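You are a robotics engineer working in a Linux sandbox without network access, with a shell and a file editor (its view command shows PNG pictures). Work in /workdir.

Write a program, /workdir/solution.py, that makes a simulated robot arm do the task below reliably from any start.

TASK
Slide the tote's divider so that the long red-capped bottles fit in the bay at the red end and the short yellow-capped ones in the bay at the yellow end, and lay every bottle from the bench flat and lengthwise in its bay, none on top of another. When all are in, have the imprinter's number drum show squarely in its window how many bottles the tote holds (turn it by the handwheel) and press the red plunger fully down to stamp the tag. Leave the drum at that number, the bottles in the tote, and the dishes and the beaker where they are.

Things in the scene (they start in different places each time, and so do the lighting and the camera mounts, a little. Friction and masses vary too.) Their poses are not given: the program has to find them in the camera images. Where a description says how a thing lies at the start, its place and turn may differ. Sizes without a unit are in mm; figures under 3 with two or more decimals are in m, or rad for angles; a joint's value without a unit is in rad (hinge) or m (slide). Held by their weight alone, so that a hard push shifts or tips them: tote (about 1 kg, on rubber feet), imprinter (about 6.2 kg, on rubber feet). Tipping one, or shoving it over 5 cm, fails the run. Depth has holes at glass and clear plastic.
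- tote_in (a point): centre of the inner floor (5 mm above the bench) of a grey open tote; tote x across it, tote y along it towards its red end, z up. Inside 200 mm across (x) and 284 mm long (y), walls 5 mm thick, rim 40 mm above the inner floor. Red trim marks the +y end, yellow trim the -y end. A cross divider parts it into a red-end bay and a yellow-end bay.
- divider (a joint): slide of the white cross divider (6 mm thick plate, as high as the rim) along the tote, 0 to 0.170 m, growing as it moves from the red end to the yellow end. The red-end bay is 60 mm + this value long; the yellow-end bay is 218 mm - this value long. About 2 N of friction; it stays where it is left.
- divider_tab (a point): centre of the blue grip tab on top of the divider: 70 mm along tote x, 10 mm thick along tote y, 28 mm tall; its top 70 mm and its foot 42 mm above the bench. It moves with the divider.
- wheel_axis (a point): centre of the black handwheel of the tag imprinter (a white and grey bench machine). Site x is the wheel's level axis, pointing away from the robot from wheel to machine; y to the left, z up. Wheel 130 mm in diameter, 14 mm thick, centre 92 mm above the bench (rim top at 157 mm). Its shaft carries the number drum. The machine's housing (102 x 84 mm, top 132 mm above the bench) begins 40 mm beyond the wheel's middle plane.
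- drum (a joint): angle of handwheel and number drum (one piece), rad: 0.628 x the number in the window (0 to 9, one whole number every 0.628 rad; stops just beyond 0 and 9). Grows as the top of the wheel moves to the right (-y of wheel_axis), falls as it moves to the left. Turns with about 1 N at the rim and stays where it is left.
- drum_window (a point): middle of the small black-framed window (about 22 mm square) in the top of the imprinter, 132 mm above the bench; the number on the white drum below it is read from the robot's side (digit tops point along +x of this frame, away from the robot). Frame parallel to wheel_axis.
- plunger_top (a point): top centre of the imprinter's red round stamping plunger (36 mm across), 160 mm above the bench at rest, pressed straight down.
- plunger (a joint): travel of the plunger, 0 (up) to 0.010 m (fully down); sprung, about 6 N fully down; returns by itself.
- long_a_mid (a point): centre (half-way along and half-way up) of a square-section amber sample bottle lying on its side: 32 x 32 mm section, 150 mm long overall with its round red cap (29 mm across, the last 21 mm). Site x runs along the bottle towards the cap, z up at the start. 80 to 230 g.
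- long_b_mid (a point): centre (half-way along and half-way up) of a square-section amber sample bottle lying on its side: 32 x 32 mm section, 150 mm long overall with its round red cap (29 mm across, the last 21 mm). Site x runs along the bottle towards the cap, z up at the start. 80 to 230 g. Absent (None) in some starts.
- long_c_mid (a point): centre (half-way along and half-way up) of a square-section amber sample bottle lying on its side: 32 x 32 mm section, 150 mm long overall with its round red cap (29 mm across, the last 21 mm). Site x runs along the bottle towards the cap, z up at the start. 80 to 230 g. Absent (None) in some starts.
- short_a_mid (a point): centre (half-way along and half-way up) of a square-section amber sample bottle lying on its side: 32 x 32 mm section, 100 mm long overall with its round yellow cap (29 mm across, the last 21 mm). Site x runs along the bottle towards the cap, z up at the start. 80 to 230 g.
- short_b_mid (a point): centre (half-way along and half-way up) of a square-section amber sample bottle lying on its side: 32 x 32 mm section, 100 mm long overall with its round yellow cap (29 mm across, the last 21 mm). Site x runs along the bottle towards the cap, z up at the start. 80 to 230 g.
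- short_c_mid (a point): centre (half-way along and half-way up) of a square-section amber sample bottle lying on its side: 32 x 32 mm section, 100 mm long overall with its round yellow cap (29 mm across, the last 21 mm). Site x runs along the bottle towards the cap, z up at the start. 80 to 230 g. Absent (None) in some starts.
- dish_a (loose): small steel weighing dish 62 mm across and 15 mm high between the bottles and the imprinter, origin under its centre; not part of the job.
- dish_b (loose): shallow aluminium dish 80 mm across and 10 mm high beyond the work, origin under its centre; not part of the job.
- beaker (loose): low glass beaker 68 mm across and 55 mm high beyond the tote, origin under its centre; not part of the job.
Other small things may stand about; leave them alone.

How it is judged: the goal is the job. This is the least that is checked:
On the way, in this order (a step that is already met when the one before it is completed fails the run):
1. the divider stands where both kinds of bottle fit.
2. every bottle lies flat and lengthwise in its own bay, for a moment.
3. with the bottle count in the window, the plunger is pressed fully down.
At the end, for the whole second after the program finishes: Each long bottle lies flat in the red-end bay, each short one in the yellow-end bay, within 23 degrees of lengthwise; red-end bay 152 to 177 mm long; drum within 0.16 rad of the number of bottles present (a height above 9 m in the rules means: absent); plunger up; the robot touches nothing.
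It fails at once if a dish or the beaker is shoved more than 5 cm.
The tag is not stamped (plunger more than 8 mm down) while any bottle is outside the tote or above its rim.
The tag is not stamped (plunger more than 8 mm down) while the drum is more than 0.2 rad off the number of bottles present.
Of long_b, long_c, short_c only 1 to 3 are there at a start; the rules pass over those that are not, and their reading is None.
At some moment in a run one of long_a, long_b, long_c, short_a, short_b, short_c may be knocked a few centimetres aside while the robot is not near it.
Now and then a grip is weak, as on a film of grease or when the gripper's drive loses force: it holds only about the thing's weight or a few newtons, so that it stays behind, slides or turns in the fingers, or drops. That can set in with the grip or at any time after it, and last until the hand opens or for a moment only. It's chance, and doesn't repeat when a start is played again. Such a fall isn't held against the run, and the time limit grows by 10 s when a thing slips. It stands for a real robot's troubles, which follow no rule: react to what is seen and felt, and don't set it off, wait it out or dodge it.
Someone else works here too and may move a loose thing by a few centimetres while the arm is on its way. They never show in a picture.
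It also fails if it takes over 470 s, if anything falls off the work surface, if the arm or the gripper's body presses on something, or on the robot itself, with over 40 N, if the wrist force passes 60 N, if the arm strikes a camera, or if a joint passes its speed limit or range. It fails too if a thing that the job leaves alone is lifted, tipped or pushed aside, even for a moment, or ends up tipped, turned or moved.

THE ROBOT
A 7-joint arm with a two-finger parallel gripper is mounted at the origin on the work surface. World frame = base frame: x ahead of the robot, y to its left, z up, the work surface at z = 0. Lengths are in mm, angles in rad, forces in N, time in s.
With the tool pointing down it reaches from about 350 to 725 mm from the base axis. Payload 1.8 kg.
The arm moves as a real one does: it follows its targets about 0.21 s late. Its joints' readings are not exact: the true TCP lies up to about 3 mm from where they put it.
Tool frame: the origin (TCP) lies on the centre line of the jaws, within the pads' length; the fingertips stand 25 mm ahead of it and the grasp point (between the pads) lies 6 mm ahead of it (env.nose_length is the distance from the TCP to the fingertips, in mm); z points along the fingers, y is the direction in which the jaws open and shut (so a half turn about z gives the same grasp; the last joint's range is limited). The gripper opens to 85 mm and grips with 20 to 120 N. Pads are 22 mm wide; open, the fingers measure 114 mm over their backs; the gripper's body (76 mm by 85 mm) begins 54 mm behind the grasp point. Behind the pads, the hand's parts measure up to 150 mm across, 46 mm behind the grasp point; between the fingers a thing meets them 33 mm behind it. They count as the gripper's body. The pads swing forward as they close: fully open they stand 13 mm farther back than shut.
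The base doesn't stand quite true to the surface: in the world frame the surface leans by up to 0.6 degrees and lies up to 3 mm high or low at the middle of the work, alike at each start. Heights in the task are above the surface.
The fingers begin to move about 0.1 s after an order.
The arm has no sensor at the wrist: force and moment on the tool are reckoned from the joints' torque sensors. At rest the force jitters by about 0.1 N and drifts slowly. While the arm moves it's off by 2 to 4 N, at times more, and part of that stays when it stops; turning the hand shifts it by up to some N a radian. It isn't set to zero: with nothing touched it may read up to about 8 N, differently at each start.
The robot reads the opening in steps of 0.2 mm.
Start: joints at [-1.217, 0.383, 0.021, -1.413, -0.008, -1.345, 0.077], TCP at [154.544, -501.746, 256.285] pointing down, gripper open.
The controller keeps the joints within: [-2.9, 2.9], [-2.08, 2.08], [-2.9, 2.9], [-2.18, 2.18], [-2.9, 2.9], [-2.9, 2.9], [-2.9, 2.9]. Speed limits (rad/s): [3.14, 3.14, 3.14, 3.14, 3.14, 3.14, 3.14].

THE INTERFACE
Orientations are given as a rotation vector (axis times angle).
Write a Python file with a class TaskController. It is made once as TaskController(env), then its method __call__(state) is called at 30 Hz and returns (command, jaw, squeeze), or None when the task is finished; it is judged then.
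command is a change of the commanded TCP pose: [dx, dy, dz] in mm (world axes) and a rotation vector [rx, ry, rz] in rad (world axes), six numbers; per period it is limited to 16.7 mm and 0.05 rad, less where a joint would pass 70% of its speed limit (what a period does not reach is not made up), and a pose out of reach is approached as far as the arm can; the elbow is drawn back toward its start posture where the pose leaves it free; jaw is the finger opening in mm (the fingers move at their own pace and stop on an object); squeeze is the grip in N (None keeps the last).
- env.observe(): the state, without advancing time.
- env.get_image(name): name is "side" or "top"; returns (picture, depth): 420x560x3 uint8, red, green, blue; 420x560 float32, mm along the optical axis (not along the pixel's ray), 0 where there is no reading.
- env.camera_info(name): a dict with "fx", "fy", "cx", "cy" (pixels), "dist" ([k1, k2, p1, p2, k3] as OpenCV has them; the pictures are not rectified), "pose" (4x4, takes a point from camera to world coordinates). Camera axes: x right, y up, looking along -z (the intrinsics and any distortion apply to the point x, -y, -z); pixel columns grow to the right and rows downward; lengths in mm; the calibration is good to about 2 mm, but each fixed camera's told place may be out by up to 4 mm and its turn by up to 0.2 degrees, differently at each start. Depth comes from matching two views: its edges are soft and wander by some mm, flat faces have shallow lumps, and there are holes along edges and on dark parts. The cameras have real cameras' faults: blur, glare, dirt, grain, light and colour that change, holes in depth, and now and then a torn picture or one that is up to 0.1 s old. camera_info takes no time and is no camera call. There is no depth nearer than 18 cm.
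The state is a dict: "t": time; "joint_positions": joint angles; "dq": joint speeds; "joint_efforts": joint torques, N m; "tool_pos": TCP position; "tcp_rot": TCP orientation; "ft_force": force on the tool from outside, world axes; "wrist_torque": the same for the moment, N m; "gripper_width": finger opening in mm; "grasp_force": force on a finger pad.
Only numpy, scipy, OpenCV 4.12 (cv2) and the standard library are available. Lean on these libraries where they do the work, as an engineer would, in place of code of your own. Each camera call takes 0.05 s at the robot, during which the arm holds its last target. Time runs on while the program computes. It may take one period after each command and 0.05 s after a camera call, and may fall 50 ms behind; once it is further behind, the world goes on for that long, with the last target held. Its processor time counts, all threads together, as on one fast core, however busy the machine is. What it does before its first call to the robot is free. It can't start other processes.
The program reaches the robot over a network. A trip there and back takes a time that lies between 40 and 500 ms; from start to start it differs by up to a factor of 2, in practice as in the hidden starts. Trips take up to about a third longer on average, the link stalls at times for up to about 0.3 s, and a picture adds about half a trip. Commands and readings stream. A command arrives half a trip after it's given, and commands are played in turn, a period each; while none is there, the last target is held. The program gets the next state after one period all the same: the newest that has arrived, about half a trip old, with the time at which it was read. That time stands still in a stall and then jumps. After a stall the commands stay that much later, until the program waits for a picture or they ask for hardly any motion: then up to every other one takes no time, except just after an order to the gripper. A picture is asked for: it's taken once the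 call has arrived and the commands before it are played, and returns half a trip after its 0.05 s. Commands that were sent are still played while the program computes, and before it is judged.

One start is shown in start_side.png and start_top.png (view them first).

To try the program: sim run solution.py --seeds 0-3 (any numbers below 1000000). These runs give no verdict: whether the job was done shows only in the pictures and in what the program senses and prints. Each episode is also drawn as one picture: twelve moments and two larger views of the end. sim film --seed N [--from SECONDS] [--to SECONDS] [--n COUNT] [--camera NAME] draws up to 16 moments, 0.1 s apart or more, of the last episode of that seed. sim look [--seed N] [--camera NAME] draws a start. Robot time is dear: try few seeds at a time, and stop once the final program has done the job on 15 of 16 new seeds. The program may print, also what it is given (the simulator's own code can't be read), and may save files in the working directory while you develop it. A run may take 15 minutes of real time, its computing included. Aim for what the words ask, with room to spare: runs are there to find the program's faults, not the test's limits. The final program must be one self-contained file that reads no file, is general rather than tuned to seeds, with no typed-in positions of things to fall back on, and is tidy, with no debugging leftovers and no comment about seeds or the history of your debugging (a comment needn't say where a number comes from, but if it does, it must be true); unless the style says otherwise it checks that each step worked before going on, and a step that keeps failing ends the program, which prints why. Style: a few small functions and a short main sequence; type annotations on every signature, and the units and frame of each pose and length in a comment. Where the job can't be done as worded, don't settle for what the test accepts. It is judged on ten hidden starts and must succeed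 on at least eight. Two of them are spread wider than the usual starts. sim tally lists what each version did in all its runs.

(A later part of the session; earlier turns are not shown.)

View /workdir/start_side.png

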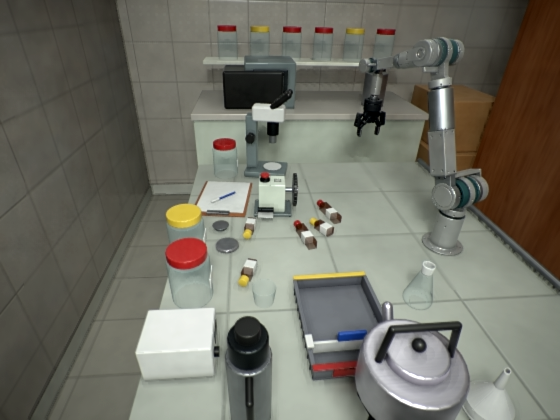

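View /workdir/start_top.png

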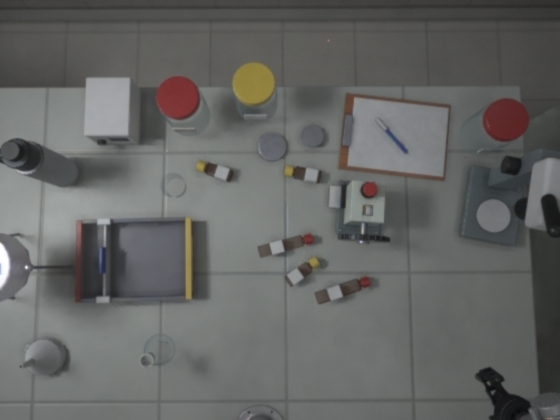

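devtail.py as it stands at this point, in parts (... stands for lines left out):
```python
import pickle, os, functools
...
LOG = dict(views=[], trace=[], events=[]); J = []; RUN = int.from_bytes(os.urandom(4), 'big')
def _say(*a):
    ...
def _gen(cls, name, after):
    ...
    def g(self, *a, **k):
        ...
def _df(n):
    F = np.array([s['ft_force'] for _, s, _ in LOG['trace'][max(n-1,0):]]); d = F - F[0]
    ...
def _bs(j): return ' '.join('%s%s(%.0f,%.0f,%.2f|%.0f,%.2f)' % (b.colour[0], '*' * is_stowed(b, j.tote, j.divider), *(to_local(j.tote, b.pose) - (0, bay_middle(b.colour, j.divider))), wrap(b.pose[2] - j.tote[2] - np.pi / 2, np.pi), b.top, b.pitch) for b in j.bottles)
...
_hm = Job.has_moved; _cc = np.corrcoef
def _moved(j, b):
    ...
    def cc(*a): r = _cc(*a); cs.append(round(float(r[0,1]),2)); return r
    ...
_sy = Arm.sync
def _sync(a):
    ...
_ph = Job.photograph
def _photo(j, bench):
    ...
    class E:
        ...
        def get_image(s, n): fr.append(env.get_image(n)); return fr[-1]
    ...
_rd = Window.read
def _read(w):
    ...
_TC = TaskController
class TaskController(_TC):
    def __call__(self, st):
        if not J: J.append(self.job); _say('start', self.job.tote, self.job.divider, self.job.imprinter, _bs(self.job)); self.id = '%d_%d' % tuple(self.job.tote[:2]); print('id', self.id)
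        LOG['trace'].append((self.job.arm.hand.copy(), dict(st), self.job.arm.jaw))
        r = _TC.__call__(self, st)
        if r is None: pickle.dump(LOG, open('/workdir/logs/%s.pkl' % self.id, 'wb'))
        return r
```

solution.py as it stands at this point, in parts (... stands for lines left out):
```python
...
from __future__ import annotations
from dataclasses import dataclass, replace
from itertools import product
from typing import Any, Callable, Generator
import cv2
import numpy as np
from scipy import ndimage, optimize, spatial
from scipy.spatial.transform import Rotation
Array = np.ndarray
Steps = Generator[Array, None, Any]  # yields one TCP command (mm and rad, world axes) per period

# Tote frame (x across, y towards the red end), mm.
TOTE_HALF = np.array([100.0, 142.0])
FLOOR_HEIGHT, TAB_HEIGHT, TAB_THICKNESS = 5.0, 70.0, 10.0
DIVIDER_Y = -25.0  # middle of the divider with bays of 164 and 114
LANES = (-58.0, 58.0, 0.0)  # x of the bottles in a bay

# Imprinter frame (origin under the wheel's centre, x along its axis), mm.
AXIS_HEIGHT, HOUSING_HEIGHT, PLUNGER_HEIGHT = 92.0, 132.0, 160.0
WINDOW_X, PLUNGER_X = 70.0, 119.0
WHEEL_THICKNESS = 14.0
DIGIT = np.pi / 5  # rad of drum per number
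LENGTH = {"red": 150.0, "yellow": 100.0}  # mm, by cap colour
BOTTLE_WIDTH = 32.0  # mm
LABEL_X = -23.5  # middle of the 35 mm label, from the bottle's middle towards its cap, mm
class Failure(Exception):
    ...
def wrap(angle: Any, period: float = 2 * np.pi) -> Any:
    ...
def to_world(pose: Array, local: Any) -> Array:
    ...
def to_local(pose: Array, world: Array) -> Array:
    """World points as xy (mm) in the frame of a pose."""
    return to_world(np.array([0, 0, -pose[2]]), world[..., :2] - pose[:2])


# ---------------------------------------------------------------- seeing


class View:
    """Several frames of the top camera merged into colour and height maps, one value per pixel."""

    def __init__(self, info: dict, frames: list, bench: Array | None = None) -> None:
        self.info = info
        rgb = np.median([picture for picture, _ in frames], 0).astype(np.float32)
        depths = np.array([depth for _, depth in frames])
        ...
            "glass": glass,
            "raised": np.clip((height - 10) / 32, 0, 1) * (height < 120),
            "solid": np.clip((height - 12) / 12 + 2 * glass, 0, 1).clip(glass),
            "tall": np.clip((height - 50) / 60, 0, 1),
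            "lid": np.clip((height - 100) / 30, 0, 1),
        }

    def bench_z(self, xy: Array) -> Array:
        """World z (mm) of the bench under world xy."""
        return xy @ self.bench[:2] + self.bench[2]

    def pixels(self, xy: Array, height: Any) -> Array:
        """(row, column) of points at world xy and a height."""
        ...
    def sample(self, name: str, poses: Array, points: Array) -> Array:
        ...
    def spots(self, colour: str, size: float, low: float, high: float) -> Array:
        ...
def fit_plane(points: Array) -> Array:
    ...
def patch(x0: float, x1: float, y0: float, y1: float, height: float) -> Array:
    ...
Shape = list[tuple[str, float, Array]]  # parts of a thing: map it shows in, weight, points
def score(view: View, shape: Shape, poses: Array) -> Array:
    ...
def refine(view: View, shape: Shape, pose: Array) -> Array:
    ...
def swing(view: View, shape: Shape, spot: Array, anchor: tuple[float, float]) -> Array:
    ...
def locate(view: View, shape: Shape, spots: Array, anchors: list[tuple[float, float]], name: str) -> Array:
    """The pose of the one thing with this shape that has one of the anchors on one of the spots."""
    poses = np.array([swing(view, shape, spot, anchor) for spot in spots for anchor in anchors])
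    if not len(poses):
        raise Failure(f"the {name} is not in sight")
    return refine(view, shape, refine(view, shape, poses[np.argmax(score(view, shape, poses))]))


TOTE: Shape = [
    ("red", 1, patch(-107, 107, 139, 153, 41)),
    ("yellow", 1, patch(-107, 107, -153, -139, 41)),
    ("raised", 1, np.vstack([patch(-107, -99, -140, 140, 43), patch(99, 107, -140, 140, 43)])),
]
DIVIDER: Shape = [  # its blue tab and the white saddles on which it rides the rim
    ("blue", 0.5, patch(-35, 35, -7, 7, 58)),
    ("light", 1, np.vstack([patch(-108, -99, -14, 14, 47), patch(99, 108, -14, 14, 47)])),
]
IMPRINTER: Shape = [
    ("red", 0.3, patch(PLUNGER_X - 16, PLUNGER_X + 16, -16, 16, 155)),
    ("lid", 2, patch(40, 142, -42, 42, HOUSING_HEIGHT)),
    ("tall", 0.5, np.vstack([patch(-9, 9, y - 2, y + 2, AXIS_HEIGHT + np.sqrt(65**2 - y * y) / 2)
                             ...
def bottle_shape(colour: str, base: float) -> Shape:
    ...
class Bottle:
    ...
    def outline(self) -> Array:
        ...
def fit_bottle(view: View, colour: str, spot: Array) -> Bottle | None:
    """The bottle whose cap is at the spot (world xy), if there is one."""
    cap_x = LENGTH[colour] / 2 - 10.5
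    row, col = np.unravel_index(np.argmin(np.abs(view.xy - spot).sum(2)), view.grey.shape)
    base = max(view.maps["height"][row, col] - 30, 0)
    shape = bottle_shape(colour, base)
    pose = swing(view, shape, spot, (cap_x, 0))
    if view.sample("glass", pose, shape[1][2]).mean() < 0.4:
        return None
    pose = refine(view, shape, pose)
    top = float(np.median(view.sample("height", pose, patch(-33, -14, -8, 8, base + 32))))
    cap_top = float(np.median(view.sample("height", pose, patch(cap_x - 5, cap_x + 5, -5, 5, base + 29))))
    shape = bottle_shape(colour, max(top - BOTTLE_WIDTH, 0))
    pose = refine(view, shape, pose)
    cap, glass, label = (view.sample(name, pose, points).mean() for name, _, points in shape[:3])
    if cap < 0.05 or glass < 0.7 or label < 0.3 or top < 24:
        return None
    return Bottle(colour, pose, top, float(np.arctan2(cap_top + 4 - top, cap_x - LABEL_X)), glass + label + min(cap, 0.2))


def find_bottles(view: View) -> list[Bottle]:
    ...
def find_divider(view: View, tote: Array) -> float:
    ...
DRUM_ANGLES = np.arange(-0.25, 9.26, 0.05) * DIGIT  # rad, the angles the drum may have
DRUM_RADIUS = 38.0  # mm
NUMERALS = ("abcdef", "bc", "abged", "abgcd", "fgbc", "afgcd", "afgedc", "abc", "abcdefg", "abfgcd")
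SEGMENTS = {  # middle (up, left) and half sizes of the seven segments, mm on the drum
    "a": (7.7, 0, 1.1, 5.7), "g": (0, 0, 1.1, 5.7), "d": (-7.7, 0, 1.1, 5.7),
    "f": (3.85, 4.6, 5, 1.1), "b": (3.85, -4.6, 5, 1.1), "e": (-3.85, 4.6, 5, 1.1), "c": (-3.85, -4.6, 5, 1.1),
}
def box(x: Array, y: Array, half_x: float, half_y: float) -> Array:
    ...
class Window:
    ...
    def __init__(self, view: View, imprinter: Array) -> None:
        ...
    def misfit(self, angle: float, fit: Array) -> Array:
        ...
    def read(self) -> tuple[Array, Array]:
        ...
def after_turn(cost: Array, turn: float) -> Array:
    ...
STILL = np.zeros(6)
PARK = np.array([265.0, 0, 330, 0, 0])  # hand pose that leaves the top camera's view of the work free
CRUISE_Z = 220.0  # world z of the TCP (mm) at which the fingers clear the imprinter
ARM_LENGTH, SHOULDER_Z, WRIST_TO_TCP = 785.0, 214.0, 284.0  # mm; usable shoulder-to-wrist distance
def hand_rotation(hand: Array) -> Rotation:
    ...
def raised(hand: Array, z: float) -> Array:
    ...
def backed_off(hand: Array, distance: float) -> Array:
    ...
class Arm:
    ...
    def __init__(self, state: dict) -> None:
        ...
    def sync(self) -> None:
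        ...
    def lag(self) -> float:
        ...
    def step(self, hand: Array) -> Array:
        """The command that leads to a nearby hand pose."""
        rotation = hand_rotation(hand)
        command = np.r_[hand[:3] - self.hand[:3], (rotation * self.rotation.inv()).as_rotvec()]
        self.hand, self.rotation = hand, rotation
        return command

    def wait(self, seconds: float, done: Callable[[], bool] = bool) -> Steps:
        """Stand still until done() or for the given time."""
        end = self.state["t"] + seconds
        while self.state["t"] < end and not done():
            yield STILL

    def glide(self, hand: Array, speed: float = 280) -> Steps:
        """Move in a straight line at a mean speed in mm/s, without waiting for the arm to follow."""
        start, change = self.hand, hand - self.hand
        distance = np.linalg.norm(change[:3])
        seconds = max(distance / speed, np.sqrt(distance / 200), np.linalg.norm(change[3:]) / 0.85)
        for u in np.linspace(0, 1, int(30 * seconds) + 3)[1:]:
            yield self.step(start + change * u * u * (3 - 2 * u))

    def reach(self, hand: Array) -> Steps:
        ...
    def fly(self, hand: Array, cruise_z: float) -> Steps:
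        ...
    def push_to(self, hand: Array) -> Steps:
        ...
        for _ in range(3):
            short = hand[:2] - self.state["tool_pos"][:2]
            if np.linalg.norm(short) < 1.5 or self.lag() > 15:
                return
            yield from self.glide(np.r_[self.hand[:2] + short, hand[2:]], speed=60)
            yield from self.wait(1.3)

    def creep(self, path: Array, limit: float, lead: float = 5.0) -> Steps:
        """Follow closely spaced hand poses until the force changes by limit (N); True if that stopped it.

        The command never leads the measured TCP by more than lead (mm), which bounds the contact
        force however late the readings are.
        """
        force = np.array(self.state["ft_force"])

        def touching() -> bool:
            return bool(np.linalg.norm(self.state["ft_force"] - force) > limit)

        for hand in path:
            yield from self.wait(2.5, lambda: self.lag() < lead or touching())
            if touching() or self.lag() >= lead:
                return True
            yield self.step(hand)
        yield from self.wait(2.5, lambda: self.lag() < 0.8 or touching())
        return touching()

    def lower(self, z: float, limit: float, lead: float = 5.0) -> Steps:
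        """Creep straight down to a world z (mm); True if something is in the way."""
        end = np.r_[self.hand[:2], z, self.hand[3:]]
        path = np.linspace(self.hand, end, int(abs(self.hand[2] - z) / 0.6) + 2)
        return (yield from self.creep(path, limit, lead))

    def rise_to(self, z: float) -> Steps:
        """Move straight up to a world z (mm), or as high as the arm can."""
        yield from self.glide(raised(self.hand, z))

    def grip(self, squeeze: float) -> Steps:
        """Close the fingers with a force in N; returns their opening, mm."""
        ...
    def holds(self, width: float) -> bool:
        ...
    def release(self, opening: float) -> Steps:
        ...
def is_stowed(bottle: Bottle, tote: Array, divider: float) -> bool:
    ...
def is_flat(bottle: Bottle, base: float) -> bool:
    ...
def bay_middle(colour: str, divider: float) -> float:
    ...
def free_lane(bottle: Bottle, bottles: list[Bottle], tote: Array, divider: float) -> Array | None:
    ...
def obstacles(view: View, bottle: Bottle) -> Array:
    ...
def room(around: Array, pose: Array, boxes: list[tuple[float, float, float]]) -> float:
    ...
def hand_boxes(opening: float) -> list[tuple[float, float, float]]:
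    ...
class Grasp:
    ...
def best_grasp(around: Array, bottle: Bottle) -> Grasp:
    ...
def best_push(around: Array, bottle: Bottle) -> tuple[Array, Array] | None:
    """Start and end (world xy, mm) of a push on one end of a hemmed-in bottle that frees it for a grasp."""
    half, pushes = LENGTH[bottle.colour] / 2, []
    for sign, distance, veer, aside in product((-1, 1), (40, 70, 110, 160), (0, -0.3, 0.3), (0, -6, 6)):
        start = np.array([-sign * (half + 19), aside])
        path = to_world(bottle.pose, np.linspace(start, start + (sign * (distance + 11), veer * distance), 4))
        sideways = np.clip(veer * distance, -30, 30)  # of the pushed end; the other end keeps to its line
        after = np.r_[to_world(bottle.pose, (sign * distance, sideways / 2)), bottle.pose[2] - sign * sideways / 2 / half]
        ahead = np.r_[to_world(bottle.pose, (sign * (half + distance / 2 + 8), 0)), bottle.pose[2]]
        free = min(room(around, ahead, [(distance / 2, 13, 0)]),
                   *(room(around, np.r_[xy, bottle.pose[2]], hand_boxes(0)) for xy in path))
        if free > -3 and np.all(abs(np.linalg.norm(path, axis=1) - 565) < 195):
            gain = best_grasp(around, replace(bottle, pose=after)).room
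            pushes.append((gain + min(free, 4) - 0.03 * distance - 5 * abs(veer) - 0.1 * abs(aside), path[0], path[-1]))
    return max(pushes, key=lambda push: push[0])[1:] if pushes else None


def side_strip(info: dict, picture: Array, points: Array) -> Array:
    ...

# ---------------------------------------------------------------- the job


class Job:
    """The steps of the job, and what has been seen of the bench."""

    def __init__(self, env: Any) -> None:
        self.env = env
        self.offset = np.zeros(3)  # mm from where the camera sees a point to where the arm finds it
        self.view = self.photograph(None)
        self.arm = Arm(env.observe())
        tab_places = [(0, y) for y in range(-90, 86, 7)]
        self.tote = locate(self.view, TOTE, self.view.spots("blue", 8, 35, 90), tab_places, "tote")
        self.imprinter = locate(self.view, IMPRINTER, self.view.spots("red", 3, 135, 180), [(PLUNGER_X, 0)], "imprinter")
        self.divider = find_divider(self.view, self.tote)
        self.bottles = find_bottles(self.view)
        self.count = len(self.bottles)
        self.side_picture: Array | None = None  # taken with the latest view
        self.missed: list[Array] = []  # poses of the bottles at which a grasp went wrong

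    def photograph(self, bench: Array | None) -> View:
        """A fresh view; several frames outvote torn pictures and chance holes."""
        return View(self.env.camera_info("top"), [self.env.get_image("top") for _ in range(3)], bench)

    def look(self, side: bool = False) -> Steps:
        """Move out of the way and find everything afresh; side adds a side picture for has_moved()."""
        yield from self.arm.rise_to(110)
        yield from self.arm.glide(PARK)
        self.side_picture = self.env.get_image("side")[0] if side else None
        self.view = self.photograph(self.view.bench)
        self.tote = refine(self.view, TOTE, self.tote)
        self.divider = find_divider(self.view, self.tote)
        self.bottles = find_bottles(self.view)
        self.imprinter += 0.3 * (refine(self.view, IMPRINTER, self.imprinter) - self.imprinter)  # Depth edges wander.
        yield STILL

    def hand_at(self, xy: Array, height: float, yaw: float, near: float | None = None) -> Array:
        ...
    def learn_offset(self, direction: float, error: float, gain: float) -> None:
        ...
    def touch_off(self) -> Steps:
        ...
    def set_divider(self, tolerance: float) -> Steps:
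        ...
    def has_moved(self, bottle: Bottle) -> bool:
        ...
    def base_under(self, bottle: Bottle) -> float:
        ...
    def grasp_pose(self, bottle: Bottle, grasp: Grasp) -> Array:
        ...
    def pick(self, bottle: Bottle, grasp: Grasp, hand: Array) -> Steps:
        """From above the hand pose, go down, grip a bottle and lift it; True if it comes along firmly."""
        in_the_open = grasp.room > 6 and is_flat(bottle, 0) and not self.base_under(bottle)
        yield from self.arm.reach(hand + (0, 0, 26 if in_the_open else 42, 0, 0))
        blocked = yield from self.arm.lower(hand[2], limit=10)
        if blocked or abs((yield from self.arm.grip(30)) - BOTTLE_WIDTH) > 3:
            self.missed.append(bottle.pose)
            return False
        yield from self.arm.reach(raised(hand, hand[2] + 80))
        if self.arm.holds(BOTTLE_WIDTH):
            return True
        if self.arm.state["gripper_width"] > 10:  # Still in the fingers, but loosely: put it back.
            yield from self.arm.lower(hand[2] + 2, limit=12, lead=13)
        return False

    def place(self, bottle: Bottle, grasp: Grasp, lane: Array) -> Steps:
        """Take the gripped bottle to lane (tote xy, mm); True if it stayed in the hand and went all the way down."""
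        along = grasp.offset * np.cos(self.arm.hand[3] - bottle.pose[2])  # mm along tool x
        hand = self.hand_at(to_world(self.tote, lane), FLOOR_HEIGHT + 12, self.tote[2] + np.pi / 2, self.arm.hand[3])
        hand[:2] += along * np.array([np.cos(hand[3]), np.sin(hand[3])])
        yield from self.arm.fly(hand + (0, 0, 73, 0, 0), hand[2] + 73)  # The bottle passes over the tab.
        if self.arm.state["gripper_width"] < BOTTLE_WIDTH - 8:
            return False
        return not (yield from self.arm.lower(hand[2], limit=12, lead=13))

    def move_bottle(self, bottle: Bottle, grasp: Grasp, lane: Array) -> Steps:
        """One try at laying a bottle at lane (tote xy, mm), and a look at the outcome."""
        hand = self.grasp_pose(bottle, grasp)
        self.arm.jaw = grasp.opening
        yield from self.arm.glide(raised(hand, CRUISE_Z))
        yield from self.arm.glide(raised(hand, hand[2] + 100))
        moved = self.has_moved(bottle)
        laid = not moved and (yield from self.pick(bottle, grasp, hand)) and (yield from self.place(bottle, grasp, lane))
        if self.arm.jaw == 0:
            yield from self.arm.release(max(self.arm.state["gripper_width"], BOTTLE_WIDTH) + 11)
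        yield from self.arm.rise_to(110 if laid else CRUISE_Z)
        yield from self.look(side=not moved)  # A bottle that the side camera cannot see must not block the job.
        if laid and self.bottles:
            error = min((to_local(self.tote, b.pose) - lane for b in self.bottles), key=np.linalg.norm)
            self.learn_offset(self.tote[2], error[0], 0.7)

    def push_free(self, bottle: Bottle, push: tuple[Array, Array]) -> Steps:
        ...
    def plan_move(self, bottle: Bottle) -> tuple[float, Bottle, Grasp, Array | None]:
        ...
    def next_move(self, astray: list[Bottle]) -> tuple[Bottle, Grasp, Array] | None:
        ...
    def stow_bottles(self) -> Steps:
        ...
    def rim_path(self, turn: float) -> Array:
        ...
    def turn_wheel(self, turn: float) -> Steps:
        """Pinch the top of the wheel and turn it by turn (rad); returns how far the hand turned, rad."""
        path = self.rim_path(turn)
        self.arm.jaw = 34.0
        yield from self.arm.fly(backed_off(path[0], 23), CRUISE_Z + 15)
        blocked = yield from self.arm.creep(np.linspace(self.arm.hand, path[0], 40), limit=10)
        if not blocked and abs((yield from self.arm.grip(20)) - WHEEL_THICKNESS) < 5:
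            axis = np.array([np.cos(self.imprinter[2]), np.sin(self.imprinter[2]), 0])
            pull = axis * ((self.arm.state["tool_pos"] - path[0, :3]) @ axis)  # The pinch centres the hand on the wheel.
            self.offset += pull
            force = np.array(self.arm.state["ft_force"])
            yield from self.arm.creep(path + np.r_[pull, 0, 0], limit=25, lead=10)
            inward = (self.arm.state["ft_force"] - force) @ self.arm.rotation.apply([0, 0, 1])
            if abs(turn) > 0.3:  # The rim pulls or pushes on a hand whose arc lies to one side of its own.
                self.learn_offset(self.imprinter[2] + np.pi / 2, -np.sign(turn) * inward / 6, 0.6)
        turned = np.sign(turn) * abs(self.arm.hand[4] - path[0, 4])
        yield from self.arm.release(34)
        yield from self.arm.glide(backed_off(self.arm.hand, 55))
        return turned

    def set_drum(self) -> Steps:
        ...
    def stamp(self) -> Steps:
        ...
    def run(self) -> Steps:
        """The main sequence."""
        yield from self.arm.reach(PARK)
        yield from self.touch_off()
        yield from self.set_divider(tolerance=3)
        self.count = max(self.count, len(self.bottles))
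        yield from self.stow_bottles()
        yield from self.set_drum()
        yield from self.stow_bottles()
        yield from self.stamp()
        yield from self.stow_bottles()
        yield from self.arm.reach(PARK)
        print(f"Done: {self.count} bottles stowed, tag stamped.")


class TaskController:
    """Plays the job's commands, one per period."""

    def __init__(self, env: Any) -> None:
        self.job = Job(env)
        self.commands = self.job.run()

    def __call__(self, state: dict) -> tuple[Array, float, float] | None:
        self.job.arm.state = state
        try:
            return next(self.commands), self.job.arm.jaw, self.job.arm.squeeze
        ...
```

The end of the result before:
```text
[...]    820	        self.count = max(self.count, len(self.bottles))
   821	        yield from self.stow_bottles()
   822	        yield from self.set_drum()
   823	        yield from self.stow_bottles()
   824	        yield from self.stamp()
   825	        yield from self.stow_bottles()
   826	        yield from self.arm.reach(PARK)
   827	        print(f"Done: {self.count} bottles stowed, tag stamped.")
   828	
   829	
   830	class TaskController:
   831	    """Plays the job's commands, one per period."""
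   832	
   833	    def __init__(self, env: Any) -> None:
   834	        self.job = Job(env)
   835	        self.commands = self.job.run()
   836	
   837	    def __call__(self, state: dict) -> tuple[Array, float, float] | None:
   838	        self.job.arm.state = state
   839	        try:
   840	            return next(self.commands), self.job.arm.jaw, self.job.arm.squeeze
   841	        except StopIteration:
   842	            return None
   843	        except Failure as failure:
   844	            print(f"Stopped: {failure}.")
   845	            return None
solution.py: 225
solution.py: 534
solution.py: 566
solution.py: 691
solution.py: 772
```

```bash
cd /workdir; python3 - <<'E'
s=open('solution.py').read()
def rep(a,b):
    global s
    assert s.count(a)==1,(s.count(a),a); s=s.replace(a,b)
def between(a,b,new):
    global s
    i=s.index(a);j=s.index(b,i); s=s[:i]+new+s[j:]
between("class View:","    def bench_z",'''def feature_maps(rgb: Array, height: Array, glass: Array) -> dict[str, Array]:
    """What each pixel looks like, from white-balanced colours, heights (mm) and lasting holes in the depth."""
    rgb = rgb / (cv2.GaussianBlur(rgb.mean(2), (0, 0), 30)[..., None] + 0.02)
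    r, g, b = np.moveaxis(rgb, 2, 0)
    return {
        "red": np.minimum(r - 2 * g + b, r - b).clip(0),
        "yellow": (g - b - abs(r - g) / 2).clip(0),
        "blue": (b - np.maximum(r, g)).clip(0),
        "light": rgb.mean(2),
        "height": height,
        "glass": glass,
        "raised": np.clip((height - 10) / 32, 0, 1) * (height < 120),
        "solid": np.clip((height - 12) / 12, glass, 1),
        "tall": np.clip((height - 50) / 60, 0, 1),
        "lid": np.clip((height - 100) / 30, 0, 1),
    }


class View:
    """Several frames of the top camera merged into maps with one value per pixel."""

    def __init__(self, info: dict, frames: list[tuple[Array, Array]], bench: Array | None = None) -> None:
        self.info = info
        rgb = np.median([picture for picture, _ in frames], 0).astype(np.float32)
        depths = np.array([depth for _, depth in frames])  # mm along the optical axis
        readings = (depths > 0).sum(0)
        seen = readings > 0
        row, col = np.indices(seen.shape)
        rays = np.dstack([(col - info["cx"]) / info["fx"], (info["cy"] - row) / info["fy"], -np.ones(row.shape)])
        self.rays = rays @ info["pose"][:3, :3].T  # world axes
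        eye = info["pose"][:3, 3]  # world, mm
        glass_depth = (25 - eye[2]) / self.rays[..., 2]  # Holes are taken to lie at a bottle's height.
        cloud = eye + self.rays * np.where(seen, depths.sum(0) / np.maximum(readings, 1), glass_depth)[..., None]
        self.xy = cloud[..., :2]  # world, mm
        self.in_reach = (self.xy[..., 0] > 150) & (np.linalg.norm(self.xy, axis=2) < 850)
        flat = seen & self.in_reach & (abs(cloud[..., 2]) < 20)
        self.bench = fit_plane(cloud[flat][::7]) if bench is None else bench
        height = np.where(seen, cloud[..., 2] - self.bench_z(self.xy), 0)
        self.grey = rgb @ np.array([0.3, 0.59, 0.11])
        self.maps = feature_maps(rgb / np.median(rgb[flat], 0), height, 1.0 - seen)

''')
rep('''    return Bottle(colour, pose, top, float(np.arctan2(cap_top + 4 - top, cap_x - LABEL_X)), glass + label + min(cap, 0.2))''','''    pitch = float(np.arctan2(cap_top + 4 - top, cap_x - LABEL_X))  # A level bottle's round cap reads 4 mm lower.
    return Bottle(colour, pose, top, pitch, glass + label + min(cap, 0.2))''')
between("    def wait(self","    def glide(",'''    def wait(self, seconds: float, done: Callable[[], bool] = lambda: False) -> Steps:
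        """Stand still until done() or for the given time."""
        end = self.state["t"] + seconds
        while self.state["t"] < end and not done():
            yield STILL

''')
between("    def creep(","    def rise_to",'''    def creep(self, path: Array, limit: float, lead: float | Array = 5.0) -> Steps:
        """Follow closely spaced hand poses; True if stopped by a force change of limit (N) or by losing a hold.

        The command never leads the measured TCP by more than lead (mm, one value or one per pose),
        which bounds the contact force however late the readings are.
        """
        force, width = np.array(self.state["ft_force"]), self.state["gripper_width"]

        def upset() -> bool:
            return np.linalg.norm(self.state["ft_force"] - force) > limit or self.state["gripper_width"] < width - 4

        for hand, most in zip(path, np.broadcast_to(lead, len(path))):
            yield from self.wait(2.5, lambda: self.lag() < most or upset())
            if upset() or self.lag() >= most:
                return True
            yield self.step(hand)
        yield from self.wait(2.5, lambda: self.lag() < 0.8 or upset())
        return upset()

    def way_down(self, z: float) -> Array:
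        """Closely spaced hand poses from here straight down to a world z (mm)."""
        return np.linspace(self.hand, np.r_[self.hand[:2], z, self.hand[3:]], int(abs(self.hand[2] - z) / 0.7) + 2)

    def lower(self, z: float, limit: float, lead: float = 5.0) -> Steps:
        """Creep straight down to a world z (mm); True if something is in the way."""
        return (yield from self.creep(self.way_down(z), limit, lead))

    def set_down(self, z: float) -> Steps:
        """Lower a held bottle until the TCP is at a world z (mm); True if it went all the way."""
        path = self.way_down(z)
        over_fallen = abs(path[:, 2] - z - 19) < 8  # Here the fingers would land on the bottle if it slipped out.
        stopped = yield from self.creep(path, limit=12, lead=np.where(over_fallen, 5, 11))
        if stopped:
            yield self.step(np.r_[self.hand[:2], self.state["tool_pos"][2], self.hand[3:]])
        return not stopped

''')
rep("self.arm.lower(hand[2] + 2, limit=12, lead=13)","self.arm.set_down(hand[2] + 2)")
rep("return not (yield from self.arm.lower(hand[2], limit=12, lead=13))","return (yield from self.arm.set_down(hand[2]))")
rep('''        laid = not moved and (yield from self.pick(bottle, grasp, hand)) and (yield from self.place(bottle, grasp, lane))
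        if self.arm.jaw == 0:
            yield from self.arm.release(max(self.arm.state["gripper_width"], BOTTLE_WIDTH) + 11)
''','''        held = not moved and (yield from self.pick(bottle, grasp, hand))
        laid = held and (yield from self.place(bottle, grasp, lane))
        if self.arm.jaw == 0:
            yield from self.arm.release(max(self.arm.state["gripper_width"], BOTTLE_WIDTH) + 11)
''')
rep("# The pinch centres the hand on the wheel.","# The pinch centres the hand.")
rep('''        after = np.r_[to_world(bottle.pose, (sign * distance, sideways / 2)), bottle.pose[2] - sign * sideways / 2 / half]
''','''        turn = -sign * sideways / (2 * half)
        after = np.r_[to_world(bottle.pose, (sign * distance, sideways / 2)), bottle.pose[2] + turn]
''')
rep('''            pushes.append((gain + min(free, 4) - 0.03 * distance - 5 * abs(veer) - 0.1 * abs(aside), path[0], path[-1]))''','''            merit = gain + min(free, 4) - 0.03 * distance - 5 * abs(veer) - 0.1 * abs(aside)
            pushes.append((merit, path[0], path[-1]))''')
rep("np.all(abs(np.linalg.norm(path, axis=1) - 565) < 195)","all(370 < np.linalg.norm(xy) < 760 for xy in path)")
between('''    def __init__(self, env: Any) -> None:
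        self.env = env
        self.offset''',"    def photograph",'''    view: View  # the latest one
    tote: Array  # pose of its middle
    imprinter: Array  # pose of its wheel's middle
    divider: float  # y in the tote frame, mm
    bottles: list[Bottle]

    def __init__(self, env: Any) -> None:
        self.env, self.arm = env, Arm(env.observe())
        self.count = 0  # of the bottles
        self.offset = np.zeros(3)  # world axes, mm, from where the camera sees a point to where the arm finds it
        self.side_picture: Array | None = None  # taken with the latest view
        self.missed: list[Array] = []  # poses of the bottles at which a grasp went wrong

''')
rep('''    def look(self, side''','''    def survey(self) -> None:
        """Find everything for the first time."""
        view = self.view = self.photograph(None)
        self.tote = locate(view, TOTE, view.spots("blue", 8, 35, 90), [(0, y) for y in range(-90, 86, 7)], "tote")
        self.imprinter = locate(view, IMPRINTER, view.spots("red", 3, 135, 180), [(PLUNGER_X, 0)], "imprinter")
        self.divider = find_divider(view, self.tote)
        self.bottles = find_bottles(view)
        self.count = len(self.bottles)

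    def look(self, side''')
rep('''        yield from self.arm.reach(PARK)
        yield from self.touch_off()''','''        self.survey()
        yield from self.arm.reach(PARK)
        yield from self.touch_off()''')
rep('''        yield from self.stow_bottles()
        yield from self.stamp()
        yield from self.stow_bottles()
''','''        yield from self.stow_bottles()  # Nothing may be stamped while a bottle is out of place.
        yield from self.stamp()
        yield from self.stow_bottles()
''')
rep("TOTE: Shape = [","# Shapes in the tote frame and in the imprinter frame, mm.\nTOTE: Shape = [")
rep("LANES = (-58.0, 58.0, 0.0)","LANES = (-58.0, 0.0, 58.0)")
open('solution.py','w').write(s)
s=open('devtail.py').read()
rep("        if not J: J.append(self.job); _say('start', self.job.tote, self.job.divider, self.job.imprinter, _bs(self.job)); self.id = '%d_%d' % tuple(self.job.tote[:2]); print('id', self.id)\n","")
rep("        if r is None: pickle","        if not J: J.append(self.job); _say('start', self.job.tote, self.job.divider, self.job.imprinter, _bs(self.job)); self.id = '%d_%d' % tuple(self.job.tote[:2]); print('id', self.id)\n        if r is None: pickle")
open('devtail.py','w').write(s)
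E
awk 'length>120{print FILENAME": "FNR}' solution.py; sed -n 275,345p solution.py | head -5
cat > inj2.py <<'E'

def _run(j):
    j.survey(); yield from j.arm.reach(PARK); yield from j.touch_off(); yield from j.look()
    for g in (1, 5):
        j.count = g; yield from j.set_drum(); _say('GOAL', g)
Job.run = _run
E
cat > inj3.py <<'E'

# let the bottle slip out at chosen heights while it is lowered
_sd = Arm.set_down; M = [0]
def _set(a, z):
    M[0] += 1; h = {1: 30, 2: 24, 3: 45}.get(M[0]); g = _sd(a, z); n = 0
    while True:
        try: c = next(g)
        except StopIteration as e: a.jaw = 0; return e.value
        if h and a.hand[2] < z + h + 4 and n < 60:
            n += 1; a.jaw = 40 if n < 7 else 0
        yield c
Arm.set_down = _set
Job.set_drum = Job.stamp = lambda j: iter(())
E
cat solution.py devtail.py inj2.py > f1.py; cat solution.py devtail.py inj3.py > f2.py
mk(){ (cat solution.py devtail.py inj.py; echo "FAULTS=$2") > $1.py; }
mk f3 "{1:('drop',(80,60),0.1)}"; cat solution.py devtail.py > dev.py
rm -f logs/v*
sim run f1.py --seeds 9 > o1.txt & sim run f2.py --seeds 7 > o2.txt & sim run f3.py --seeds 4 > o3.txt & sim run dev.py --seeds 10 > o4.txt; wait; cat o1.txt | grep -v look; cat o2.txt o3.txt o4.txt | sed 's/look \[[^]]*\]/look/' | cut -c1-190
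```

```text
        rays = np.dstack([ndimage.map_coordinates(view.rays[..., i], fine, order=1) for i in range(3)])
        eye = view.info["pose"][:3, 3]
        hits = eye + rays * (view.bench_z(middle) + HOUSING_HEIGHT - eye[2]) / rays[..., 2:]
        self.xy = to_local(imprinter, hits) - (WINDOW_X, 0)  # mm on the housing's top, 3 x 3 per pixel
        self.slant = to_local(np.array([0, 0, imprinter[2]]), rays[28, 28] / -rays[28, 28, 2])  # xy per mm down
seed 9: ran (200.62 s, 8.56 s of it while the program computed)
  peaks (forces smoothed over 0.04 s; joint_speed as a share of its limit): {'wrist_N': 20.73, 'joint_speed': 0.51}; upsets: ['long_a was moved 22 mm at 9.6 s', 'short_c knocked at 37.9 s']
  printed:
       0.0 start [492.71 271.77  -0.2 ] 26.0 [ 396.78 -402.1     0.12] r(180,-199,-0.31|31,0.00) y(150,-405,0.08|30,0.02) r(0,-452,-0.25|32,0.00) r(12,-312,1.09|32,0.01) y(235,-357,-0.30|29,0.01) y(152,-263,-1.36|31,0.01)
    id 492_271
       6.4    SYNC [265.   0. 330.   0.   0.] 4.540019065500469
      14.0    creep True dF [-2.67 -2.96  7.67] z 30.0 lag 3.6
      14.0 touch [ 0.    0.   -4.91]
      18.0 read [ 7.95 -0.05  5.95] [0.   1.37 4.35] [-1.17 -3.12]
      28.5    creep False dF [  3.75 -10.41 -17.6 ] z 157.8 lag 0.6
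      29.7 turn [ 396.12 -405.44    0.12] -0.6 -0.6 [ 0.01 -1.87 -4.91]
      33.6 read [7.05 1.05 0.05] [ 0.    8.14 11.89] [-0.72  0.85]
      44.7    creep False dF [  6.02 -11.39 -17.3 ] z 154.9 lag 0.5
      45.8 turn [ 395.15 -402.56    0.11] -0.66 -0.66 [ 0.28 -3.81 -4.91]
      49.8 read [6. 5. 8.] [0.   3.48 4.47] [-0.38 -0.62]
      61.9 turn [ 395.05 -401.78    0.1 ] -0.63 -0.63 [ 0.19 -4.11 -4.91]
      65.9 read [5. 6. 9.] [0.   4.28 5.  ] [-0.59 -1.01]
      76.7    creep False dF [ 3.01 -4.21 -4.73] z 156.7 lag 0.8
      77.9 turn [ 395.01 -401.08    0.09] -0.63 -0.63 [ 0.2  -4.64 -4.91]
      81.9 read [4. 1. 9.] [0.   8.75 9.37] [-0.36 -1.01]
      92.9    creep False dF [-0.64 -2.41 -6.86] z 156.8 lag 0.8
      94.1 turn [ 395.   -401.07    0.09] -0.63 -0.63 [ 0.22 -4.8  -4.91]
      98.2 read [3.05 2.   9.05] [0.   4.22 5.6 ] [-0.28 -0.88]
     109.8    creep False dF [-0.59 -3.55 -5.12] z 155.4 lag 0.8
     111.0 turn [ 394.96 -401.08    0.09] -0.66 -0.66 [ 0.23 -4.43 -4.91]
     115.1 read [1.95 3.   7.95] [0.   6.75 9.35] [-0.18 -1.03]
     125.6    creep False dF [ 0.92 -4.48 -3.91] z 158.1 lag 0.8
     126.8 turn [ 394.96 -401.22    0.09] -0.6 -0.6 [ 0.28 -4.7  -4.91]
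     130.9 read [1.05 7.05 4.05] [ 0.   10.75 11.16] [-0.28 -0.96]
     130.9 GOAL 1
     130.9 read [1.05 7.05 4.05] [ 0.    9.96 10.32] [-0.01  0.05]
     142.1    creep False dF [-2.68  3.8   8.92] z 169.7 lag 0.8
     143.3 turn [ 394.99 -400.99    0.09] 0.6 0.6 [-0.42 -4.32 -4.91]
     147.2 read [1.95 3.   7.95] [0.   8.24 9.87] [-0.28 -1.18]
     159.4    creep False dF [-1.83  3.89  4.38] z 169.9 lag 0.8
     160.8 turn [ 394.98 -401.3     0.09] 0.66 0.66 [-0.4  -4.08 -4.91]
     164.7 read [3.05 9.05 2.05] [0.   5.7  6.38] [-0.29 -0.69]
     177.2    creep False dF [-1.57  4.87  6.65] z 170.2 lag 0.7
     178.4 turn [ 394.98 -400.98    0.09] 0.6 0.6 [-0.41 -4.25 -4.91]
     182.3 read [3.95 8.95 1.  ] [0.   8.9  8.91] [-0.35 -1.  ]
     193.6    creep False dF [-0.51  4.87  5.88] z 170.1 lag 0.8
     194.9 turn [ 394.95 -401.1     0.09] 0.66 0.66 [-0.4  -4.19 -4.91]
     198.7 read [5.   9.05 3.05] [0.   3.05 3.21] [-0.23 -1.02]
     198.7 GOAL 5
seed 9 drawn, picture: /workdir/pics/film_53_9.png
1 run
seed 7: ran (141.81 s, 2.44 s of it while the program computed)
  peaks (forces smoothed over 0.04 s; joint_speed as a share of its limit): {'wrist_N': 16.31, 'joint_speed': 0.56}; upsets: ['long_b knocked at 29.2 s']
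  printed:
       0.0 start [496.95 321.75  -0.1 ] 27.25 [ 427.12 -408.15   -0.35] y(211,-385,-1.08|33,-0.02) r(26,-623,0.97|32,0.01) r(207,-421,-0.56|32,0.01) y(59,-386,1.00|31,0.05)
    id 496_321
       6.8    SYNC [265.   0. 330.   0.   0.] 4.547503883745305
      14.6    creep True dF [-1.26 -2.29  7.57] z 29.5 lag 3.6
      14.6 touch [ 0.    0.   -0.16]
      28.1 look -27.25 [ 0.   0.  -0.2] y(213,-357,-1.07|32,-0.00) r(208,-393,-0.56|33,0.01) r(27,-595,0.97|32,-0.00) y(61,-358,1.01|33,-0.00)
      38.6 pick red [668.95 -32.17  -2.23] off -8,0 open 60 room 8.0 True 31.374 33.4
      45.5    creep True dF [-2.51  1.25 -0.5 ] z 70.5 lag 4.4
      45.5 place [-58.    58.88] False 17.955000000000002 0.0
      52.0 look -27.25 [ 0.2  2.2 -0.2] r*(-70,2,0.06|37,0.02) r(-15,-627,0.87|33,0.02) y(213,-358,-1.09|33,-0.04) y(60,-358,1.01|32,0.04)
      62.6 pick red [ 423.55 -241.76   -0.8 ] off -8,0 open 60 room 8.0 False 0.0 0.0
      68.7 look -27.25 [ 0.2  2.2 -0.2] r*(-70,1,0.06|38,-0.00) r(-16,-626,0.88|33,-0.01) y(213,-357,-1.08|32,-0.00) y(61,-358,1.00|31,0.04)
      78.8 pick red [ 422.36 -240.48   -0.79] off -8,0 open 60 room 8.0 True 31.374 32.7
      85.5    creep True dF [-0.98 -0.36  4.55] z 68.1 lag 4.7
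      85.6 place [ 0.   58.88] False 15.498000000000001 0.0
      92.3 look -27.75 [ 0.2  2.2 -0.2] r*(-70,2,0.05|38,0.01) r*(-4,3,0.02|37,0.00) y(212,-358,-1.08|33,-0.03) y(59,-358,1.00|30,0.07)
     102.7 pick yellow [ 511.2  -126.45    2.47] off -8,0 open 60 room 8.0 True 31.374 32.7
     107.5    creep True dF [ 2.17 -1.79  0.9 ] z 87.6 lag 10.3
     107.6 place [  0.   -86.38] False 15.498000000000001 0.0
     114.3 look -27.25 [ 0.2  2.2 -0.2] r*(-70,1,0.06|38,-0.01) r*(-4,3,0.02|36,-0.01) y*(-22,3,0.05|36,0.09) y(213,-357,-1.07|32,-0.01)
     124.8 pick yellow [ 662.64 -141.2    -2.75] off -8,0 open 60 room 8.0 True 31.374 34.7
     134.0 place [ 58.   -86.12] True 31.374 34.7
     140.0 look -27.5 [ 0.2  2.2 -0.2] r*(-70,1,0.05|39,-0.01) r*(-4,2,0.02|38,-0.01) y*(59,-1,-0.01|39,-0.00) y*(-21,2,0.05|37,0.08)
    Done: 4 bottles stowed, tag stamped.
seed 7 drawn, picture: /workdir/pics/film_51_7.png
1 run
seed 4: ran (200.37 s, 4.18 s of it while the program computed)
  peaks (forces smoothed over 0.04 s; joint_speed as a share of its limit): {'wrist_N': 13.2, 'joint_speed': 0.54}
  printed:
       0.0 start [515.03 341.46   0.19] 72.5 [ 425.2  -361.74    0.18] r(-58,-564,1.33|32,-0.00) y(-11,-212,1.30|31,0.03) y(23,-337,-1.06|32,-0.01) y(-147,-176,0.60|33,-0.02)
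    id 515_341
       6.8    SYNC [265.   0. 330.   0.   0.] 4.551561543424407
      13.9    creep True dF [-1.75 -0.39  8.57] z 29.0 lag 3.1
      13.9 touch [0.   0.   3.49]
      28.7 look -24.75 [0.  0.  3.5] r(-61,-515,1.34|32,0.03) y(-148,-126,0.59|33,-0.00) y(21,-289,-1.07|33,-0.01) y(-13,-163,1.29|30,0.02)
      40.5 pick yellow [411.02 105.55  -0.78] off -8,0 open 60 room 8.0 True 31.752000000000002 17.2
      40.5 INJECT ('drop', (80, 60), 0.1)
      49.5 look -24.75 [ 0.1 -0.3  3.5] y(84,136,-0.02|39,0.02) r(-60,-515,1.35|31,0.00) y(-11,-163,1.29|30,0.02) y(22,-289,-1.07|31,0.01)
      60.0 pick yellow [608.79 -20.91   0.7 ] off -8,0 open 60 room 8.0 True 31.374 34.2
      69.0 place [-58.   -84.88] True 31.374 34.2
      75.2 look -24.75 [ 0.1 -0.3  3.5] y(83,136,-0.00|40,-0.06) y*(-57,1,0.01|38,-0.02) r(-59,-515,1.35|31,0.03) y(-11,-163,1.30|29,0.02)
      85.4 pick yellow [551.46  96.06  -3.22] off -8,0 open 60 room 8.0 True 31.374 33.6
      94.7 place [  0.   -84.88] True 31.374 33.1
     100.6 look -24.5 [-0.3 -0.4  3.5] y(84,136,-0.01|39,-0.01) y*(-57,1,0.02|37,0.01) y*(0,-0,0.01|36,0.03) r(-60,-515,1.34|32,0.03)
     110.8 pick red [ 544.34 -116.41    3.11] off -8,0 open 60 room 8.0 True 31.374 33.4
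     120.6 place [-58.    60.25] True 31.374 33.4
     126.5 look -24.5 [-0.6 -0.4  3.5] y(84,135,-0.01|40,-0.04) y*(-58,1,0.02|38,-0.00) y*(-0,-1,0.01|37,0.03) r*(-57,0,-0.01|35,-0.01)
     138.1 pick yellow [586.51 407.63  -1.39] off -8,0 open 60 room -10.5 False 36.666000000000004 31.5
     144.5 look -24.75 [-1.4 -0.6  3.5] y(85,136,-0.06|39,-0.01) y*(-58,1,0.03|38,-0.02) y*(0,-0,0.02|36,0.10) r*(-57,-0,-0.00|35,0.02)
     156.2 pick yellow [587.98 407.8   -1.44] off -33,0 open 60 room -13.6 False 37.044000000000004 31.9
     162.7 look -24.5 [-1.4 -0.6  3.5] y(84,136,-0.06|39,-0.02) y*(-58,1,0.02|38,-0.02) r*(-58,-1,-0.00|35,0.02) y*(0,-0,0.00|36,0.04)
     174.1 pick yellow [587.59 407.9   -1.43] off 7,0 open 60 room -19.5 False 37.044000000000004 32.4
     180.5 look -24.5 [-1.4 -0.6  3.5] y(85,137,-0.05|38,0.00) y*(0,-0,0.01|37,0.03) y*(-57,1,0.02|39,-0.02) r*(-58,-1,0.00|36,0.01)
     192.2 pick yellow [588.09 408.65  -1.43] off -13,0 open 60 room -24.2 False 37.044000000000004 32.6
     198.7 look -24.5 [-1.4 -0.6  3.5] y(85,137,-0.06|37,0.00) y*(-58,1,0.02|38,-0.01) y*(-0,-0,0.02|36,0.07) r*(-58,-1,0.00|36,-0.01)
    Stopped: the fingers find no room beside a yellow-capped bottle.
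seed 4 drawn, picture: /workdir/pics/film_52_4.png
1 run
seed 10: stopped at 490.01 s: out of time (490.01 s, 6.49 s of it while the program computed)
  peaks (forces smoothed over 0.04 s; joint_speed as a share of its limit): {'wrist_N': 22.84, 'joint_speed': 0.58}; upsets: ['short_a knocked at 15.7 s']
  printed:
       0.0 start [540.46 328.6   -0.15] 39.5 [ 395.59 -419.81    0.19] r(38,-311,1.32|33,0.02) r(178,-520,-0.21|32,0.05) y(-103,-544,1.48|31,0.06) y(132,-532,-0.38|31,0.06) y(76,-377,-1.46|3
    id 540_328
       7.3    SYNC [265.   0. 330.   0.   0.] 4.5558086508852265
      14.4    creep True dF [-2.04 -1.38  7.65] z 29.2 lag 3.0
      14.4 touch [0.   0.   5.47]
      29.5 look -21.25 [0.  0.  5.5] r(176,-491,-0.22|32,0.02) y(-63,-514,1.49|34,-0.01) r(37,-281,1.32|32,0.01) y(129,-502,-0.37|31,0.04) y(74,-347,-1.47|31,-0.02)
      43.4 look -25.25 [-0.5 -3.6  5.5] y(-61,-512,1.49|34,0.00) r(38,-279,1.32|32,-0.02) r(177,-488,-0.22|30,0.02) y(75,-345,-1.46|32,0.02) y(131,-499,-0.38|31,0.05)
      54.5 pick red [ 654.63 -120.68    1.21] off -8,0 open 44 room 8.0 True 31.374 33.6
      64.1 place [-58.    59.88] True 31.374 33.6
      70.6 look -25.0 [-0.4 -3.   5.5] r*(-58,6,0.00|36,0.04) y(-63,-512,1.49|34,0.03) y(129,-500,-0.36|32,0.02) r(38,-279,1.32|31,0.01) y(74,-345,-1.47|33,-0.05)
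      81.9 pick yellow [ 585.83 -268.87   -2.08] off -8,0 open 60 room 8.0 True 31.374 33.9
      91.9 place [-58. -85.] True 31.374 33.9
      98.0 look -25.25 [-0.1 -3.   5.5] r*(-59,5,-0.00|37,0.05) r(38,-278,1.32|32,0.02) y(-62,-512,1.49|34,-0.01) y(75,-345,-1.46|31,-0.02)
     109.2 pick red [546.98 106.72  -0.39] off -8,0 open 60 room 8.0 True 31.374 32.7
     119.1 place [ 0.   59.88] True 31.374 32.6
     125.6 look -26.5 [ 0.7 -3.1  5.5] r*(-59,6,0.01|36,0.06) r*(0,4,-0.01|35,0.04) y(-62,-511,1.50|34,-0.00) y(75,-345,-1.46|31,0.01)
     137.1 pick yellow [ 553.54 -108.06   -0.04] off -8,0 open 60 room 8.0 False 0.0 0.0
     143.5 look -26.5 [ 0.4 -3.1  5.5] r*(-59,5,0.01|38,0.04) r*(0,4,-0.01|35,0.04) y(-60,-511,1.49|35,-0.01) y(77,-347,-1.46|32,-0.03)
     154.4 pick yellow [ 553.46 -110.8    -0.04] off -8,0 open 60 room 8.0 True 31.374 32.9
     161.2    creep True dF [-0.82 -1.53 11.95] z 71.0 lag 5.7
     161.2 place [-58.   -85.75] False 31.374 34.6
     167.9 look -26.25 [ 0.4 -3.1  5.5] y(-57,2,-0.00|70,-0.00) r*(-59,6,0.01|36,0.06) r*(0,4,-0.01|35,0.05) y(-61,-512,1.49|34,0.02)
     180.8 pick yellow [471.77 253.53   1.42] off -8,0 open 60 room 8.0 True 31.374 34.7
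     185.6    creep True dF [-2.16  1.36 12.2 ] z 72.8 lag 5.5
     185.6 place [-58.   -85.62] False 31.374 36.2
     192.2 look -26.5 [ 0.4 -3.1  5.5] y(-56,1,0.00|69,0.02) r*(1,3,-0.01|36,0.03) r*(-59,6,0.00|37,0.02) y(-61,-511,1.49|35,-0.00)
     205.9 pick yellow [472.87 252.9    1.43] off -8,0 open 60 room 8.0 True 31.374 34.6
     212.6    creep True dF [ 0.64  0.86 12.8 ] z 60.9 lag 5.4
     212.7 place [-58.   -85.75] False 31.563000000000002 44.7
     219.2 look -26.5 [ 0.4 -3.1  5.5] y(-64,-2,-0.03|71,0.01) r*(0,4,-0.01|35,0.04) r*(-59,6,0.00|36,0.07) y(-62,-511,1.49|34,0.00)
     232.5 pick yellow [465.33 250.9    1.4 ] off -8,0 open 60 room 8.0 True 31.185000000000002 34.6
     237.3    creep True dF [-3.14 -0.7  12.38] z 74.0 lag 5.6
     237.3 place [-58.   -85.75] False 31.185000000000002 36.5
     243.9 look -26.5 [ 0.4 -3.1  5.5] y(-57,1,-0.00|70,0.00) r*(-59,6,0.00|37,0.04) r*(0,4,-0.01|34,0.07) y(-62,-511,1.50|34,0.02)
     256.9 pick yellow [472.17 253.21   1.43] off -8,0 open 60 room 8.0 True 31.374 34.1
     261.7    creep True dF [-2.7  -0.36 11.91] z 72.9 lag 5.6
     261.7 place [-58.   -85.75] False 31.374 35.6
     268.2 look -26.5 [ 0.4 -3.1  5.5] y(-57,1,0.00|69,-0.00) r*(0,3,-0.01|37,0.04) r*(-59,6,0.01|37,0.02) y(-62,-511,1.49|34,0.03)
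     281.8 pick yellow [471.93 253.26   1.43] off -8,0 open 60 room 8.0 True 31.374 34.5
     287.1    creep True dF [-2.54 -1.9  12.03] z 71.8 lag 5.4
     287.2 place [-58.   -85.75] False 31.374 36.4
     293.8 look -26.25 [ 0.4 -3.1  5.5] y(-57,1,0.01|69,0.01) r*(-59,6,0.01|37,0.03) y(-63,-511,1.49|35,-0.01) r*(1,4,-0.01|33,0.07)
     307.0 pick yellow [472.18 252.69   1.44] off -8,0 open 60 room 8.0 True 31.374 34.2
     311.9    creep True dF [ 0.9  -1.59 12.61] z 72.4 lag 5.3
     311.9 place [-58.   -85.62] False 31.374 35.7
     319.0 look -26.5 [ 0.4 -3.1  5.5] y(-57,1,0.01|71,-0.05) r*(-59,6,0.00|36,0.03) r*(0,4,-0.02|34,0.05) y(-63,-511,1.49|35,0.01)
     332.4 pick yellow [472.27 252.76   1.44] off -8,0 open 60 room 8.0 True 31.374 33.9
     337.4    creep True dF [-3.33  1.   11.84] z 73.3 lag 5.4
     337.4 place [-58.   -85.75] False 31.374 35.5
     344.1 look -26.5 [ 0.4 -3.1  5.5] y(-56,2,0.01|70,-0.02) r*(-59,6,0.01|35,0.07) r*(1,4,-0.01|35,0.06) y(-60,-511,1.49|34,0.01)
     357.1 pick yellow [472.28 254.06   1.43] off -8,0 open 60 room 8.0 True 31.374 33.9
     362.0    creep True dF [-3.84 -0.5  11.64] z 72.7 lag 5.6
     362.0 place [-58.   -85.75] False 31.374 35.5
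     368.4 look -26.5 [ 0.4 -3.1  5.5] y(-58,2,-0.01|70,0.01) r*(-59,6,-0.00|37,0.04) r*(0,4,-0.01|35,0.04) y(-62,-511,1.49|35,-0.00)
     381.7 pick yellow [471.29 253.62   1.41] off -8,0 open 60 room 8.0 True 31.374 33.9
     386.7    creep True dF [-3.45  0.07 12.33] z 73.1 lag 5.4
     386.8 place [-58.   -85.75] False 31.374 35.6
     393.8 look -26.5 [ 0.4 -3.1  5.5] y(-57,1,0.02|71,-0.03) r*(-59,6,0.00|37,0.02) r*(0,3,-0.01|36,0.01) y(-62,-511,1.49|36,-0.03)
     406.9 pick yellow [472.32 252.62   1.45] off -8,0 open 60 room 8.0 True 31.374 33.8
     411.9    creep True dF [-2.78  1.   12.64] z 73.9 lag 5.3
     411.9 place [-58.   -85.75] False 31.374 35.6
     418.4 look -26.5 [ 0.4 -3.1  5.5] y(-56,1,0.01|71,-0.02) r*(-59,6,0.01|37,0.05) r*(0,4,-0.01|34,0.06) y(-58,-512,1.50|34,-0.02)
     431.6 pick yellow [472.3  253.28   1.43] off -8,0 open 60 room 8.0 True 31.374 33.8
     436.3    creep True dF [-0.61  0.25 12.9 ] z 73.5 lag 5.7
     436.3 place [-58.   -85.75] False 31.374 35.5
     443.0 look -26.5 [ 0.4 -3.1  5.5] y(-57,2,-0.01|72,-0.04) r*(-59,6,0.00|38,0.04) r*(0,4,-0.01|34,0.06) y(-60,-511,1.49|35,0.02)
     456.6 pick yellow [471.76 253.59   1.42] off -8,0 open 60 room 8.0 True 31.374 33.9
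     461.4    creep True dF [-2.33 -0.4  12.29] z 74.5 lag 6.0
     461.4 place [-58.   -85.75] False 31.374 35.8
     468.0 look -26.5 [ 0.4 -3.1  5.5] y(-57,2,0.01|71,-0.02) r*(-59,6,0.01|37,0.03) r*(0,4,0.00|34,0.06) y(-61,-511,1.49|35,0.00)
     481.4 pick yellow [472.22 254.09   1.44] off -8,0 open 60 room 8.0 True 31.374 33.7
     486.1    creep True dF [-3.71 -1.55 11.8 ] z 73.4 lag 5.6
     486.1 place [-58.   -85.75] False 31.374 35.5
seed 10 drawn, picture: /workdir/pics/film_50_10.png
1 run
```

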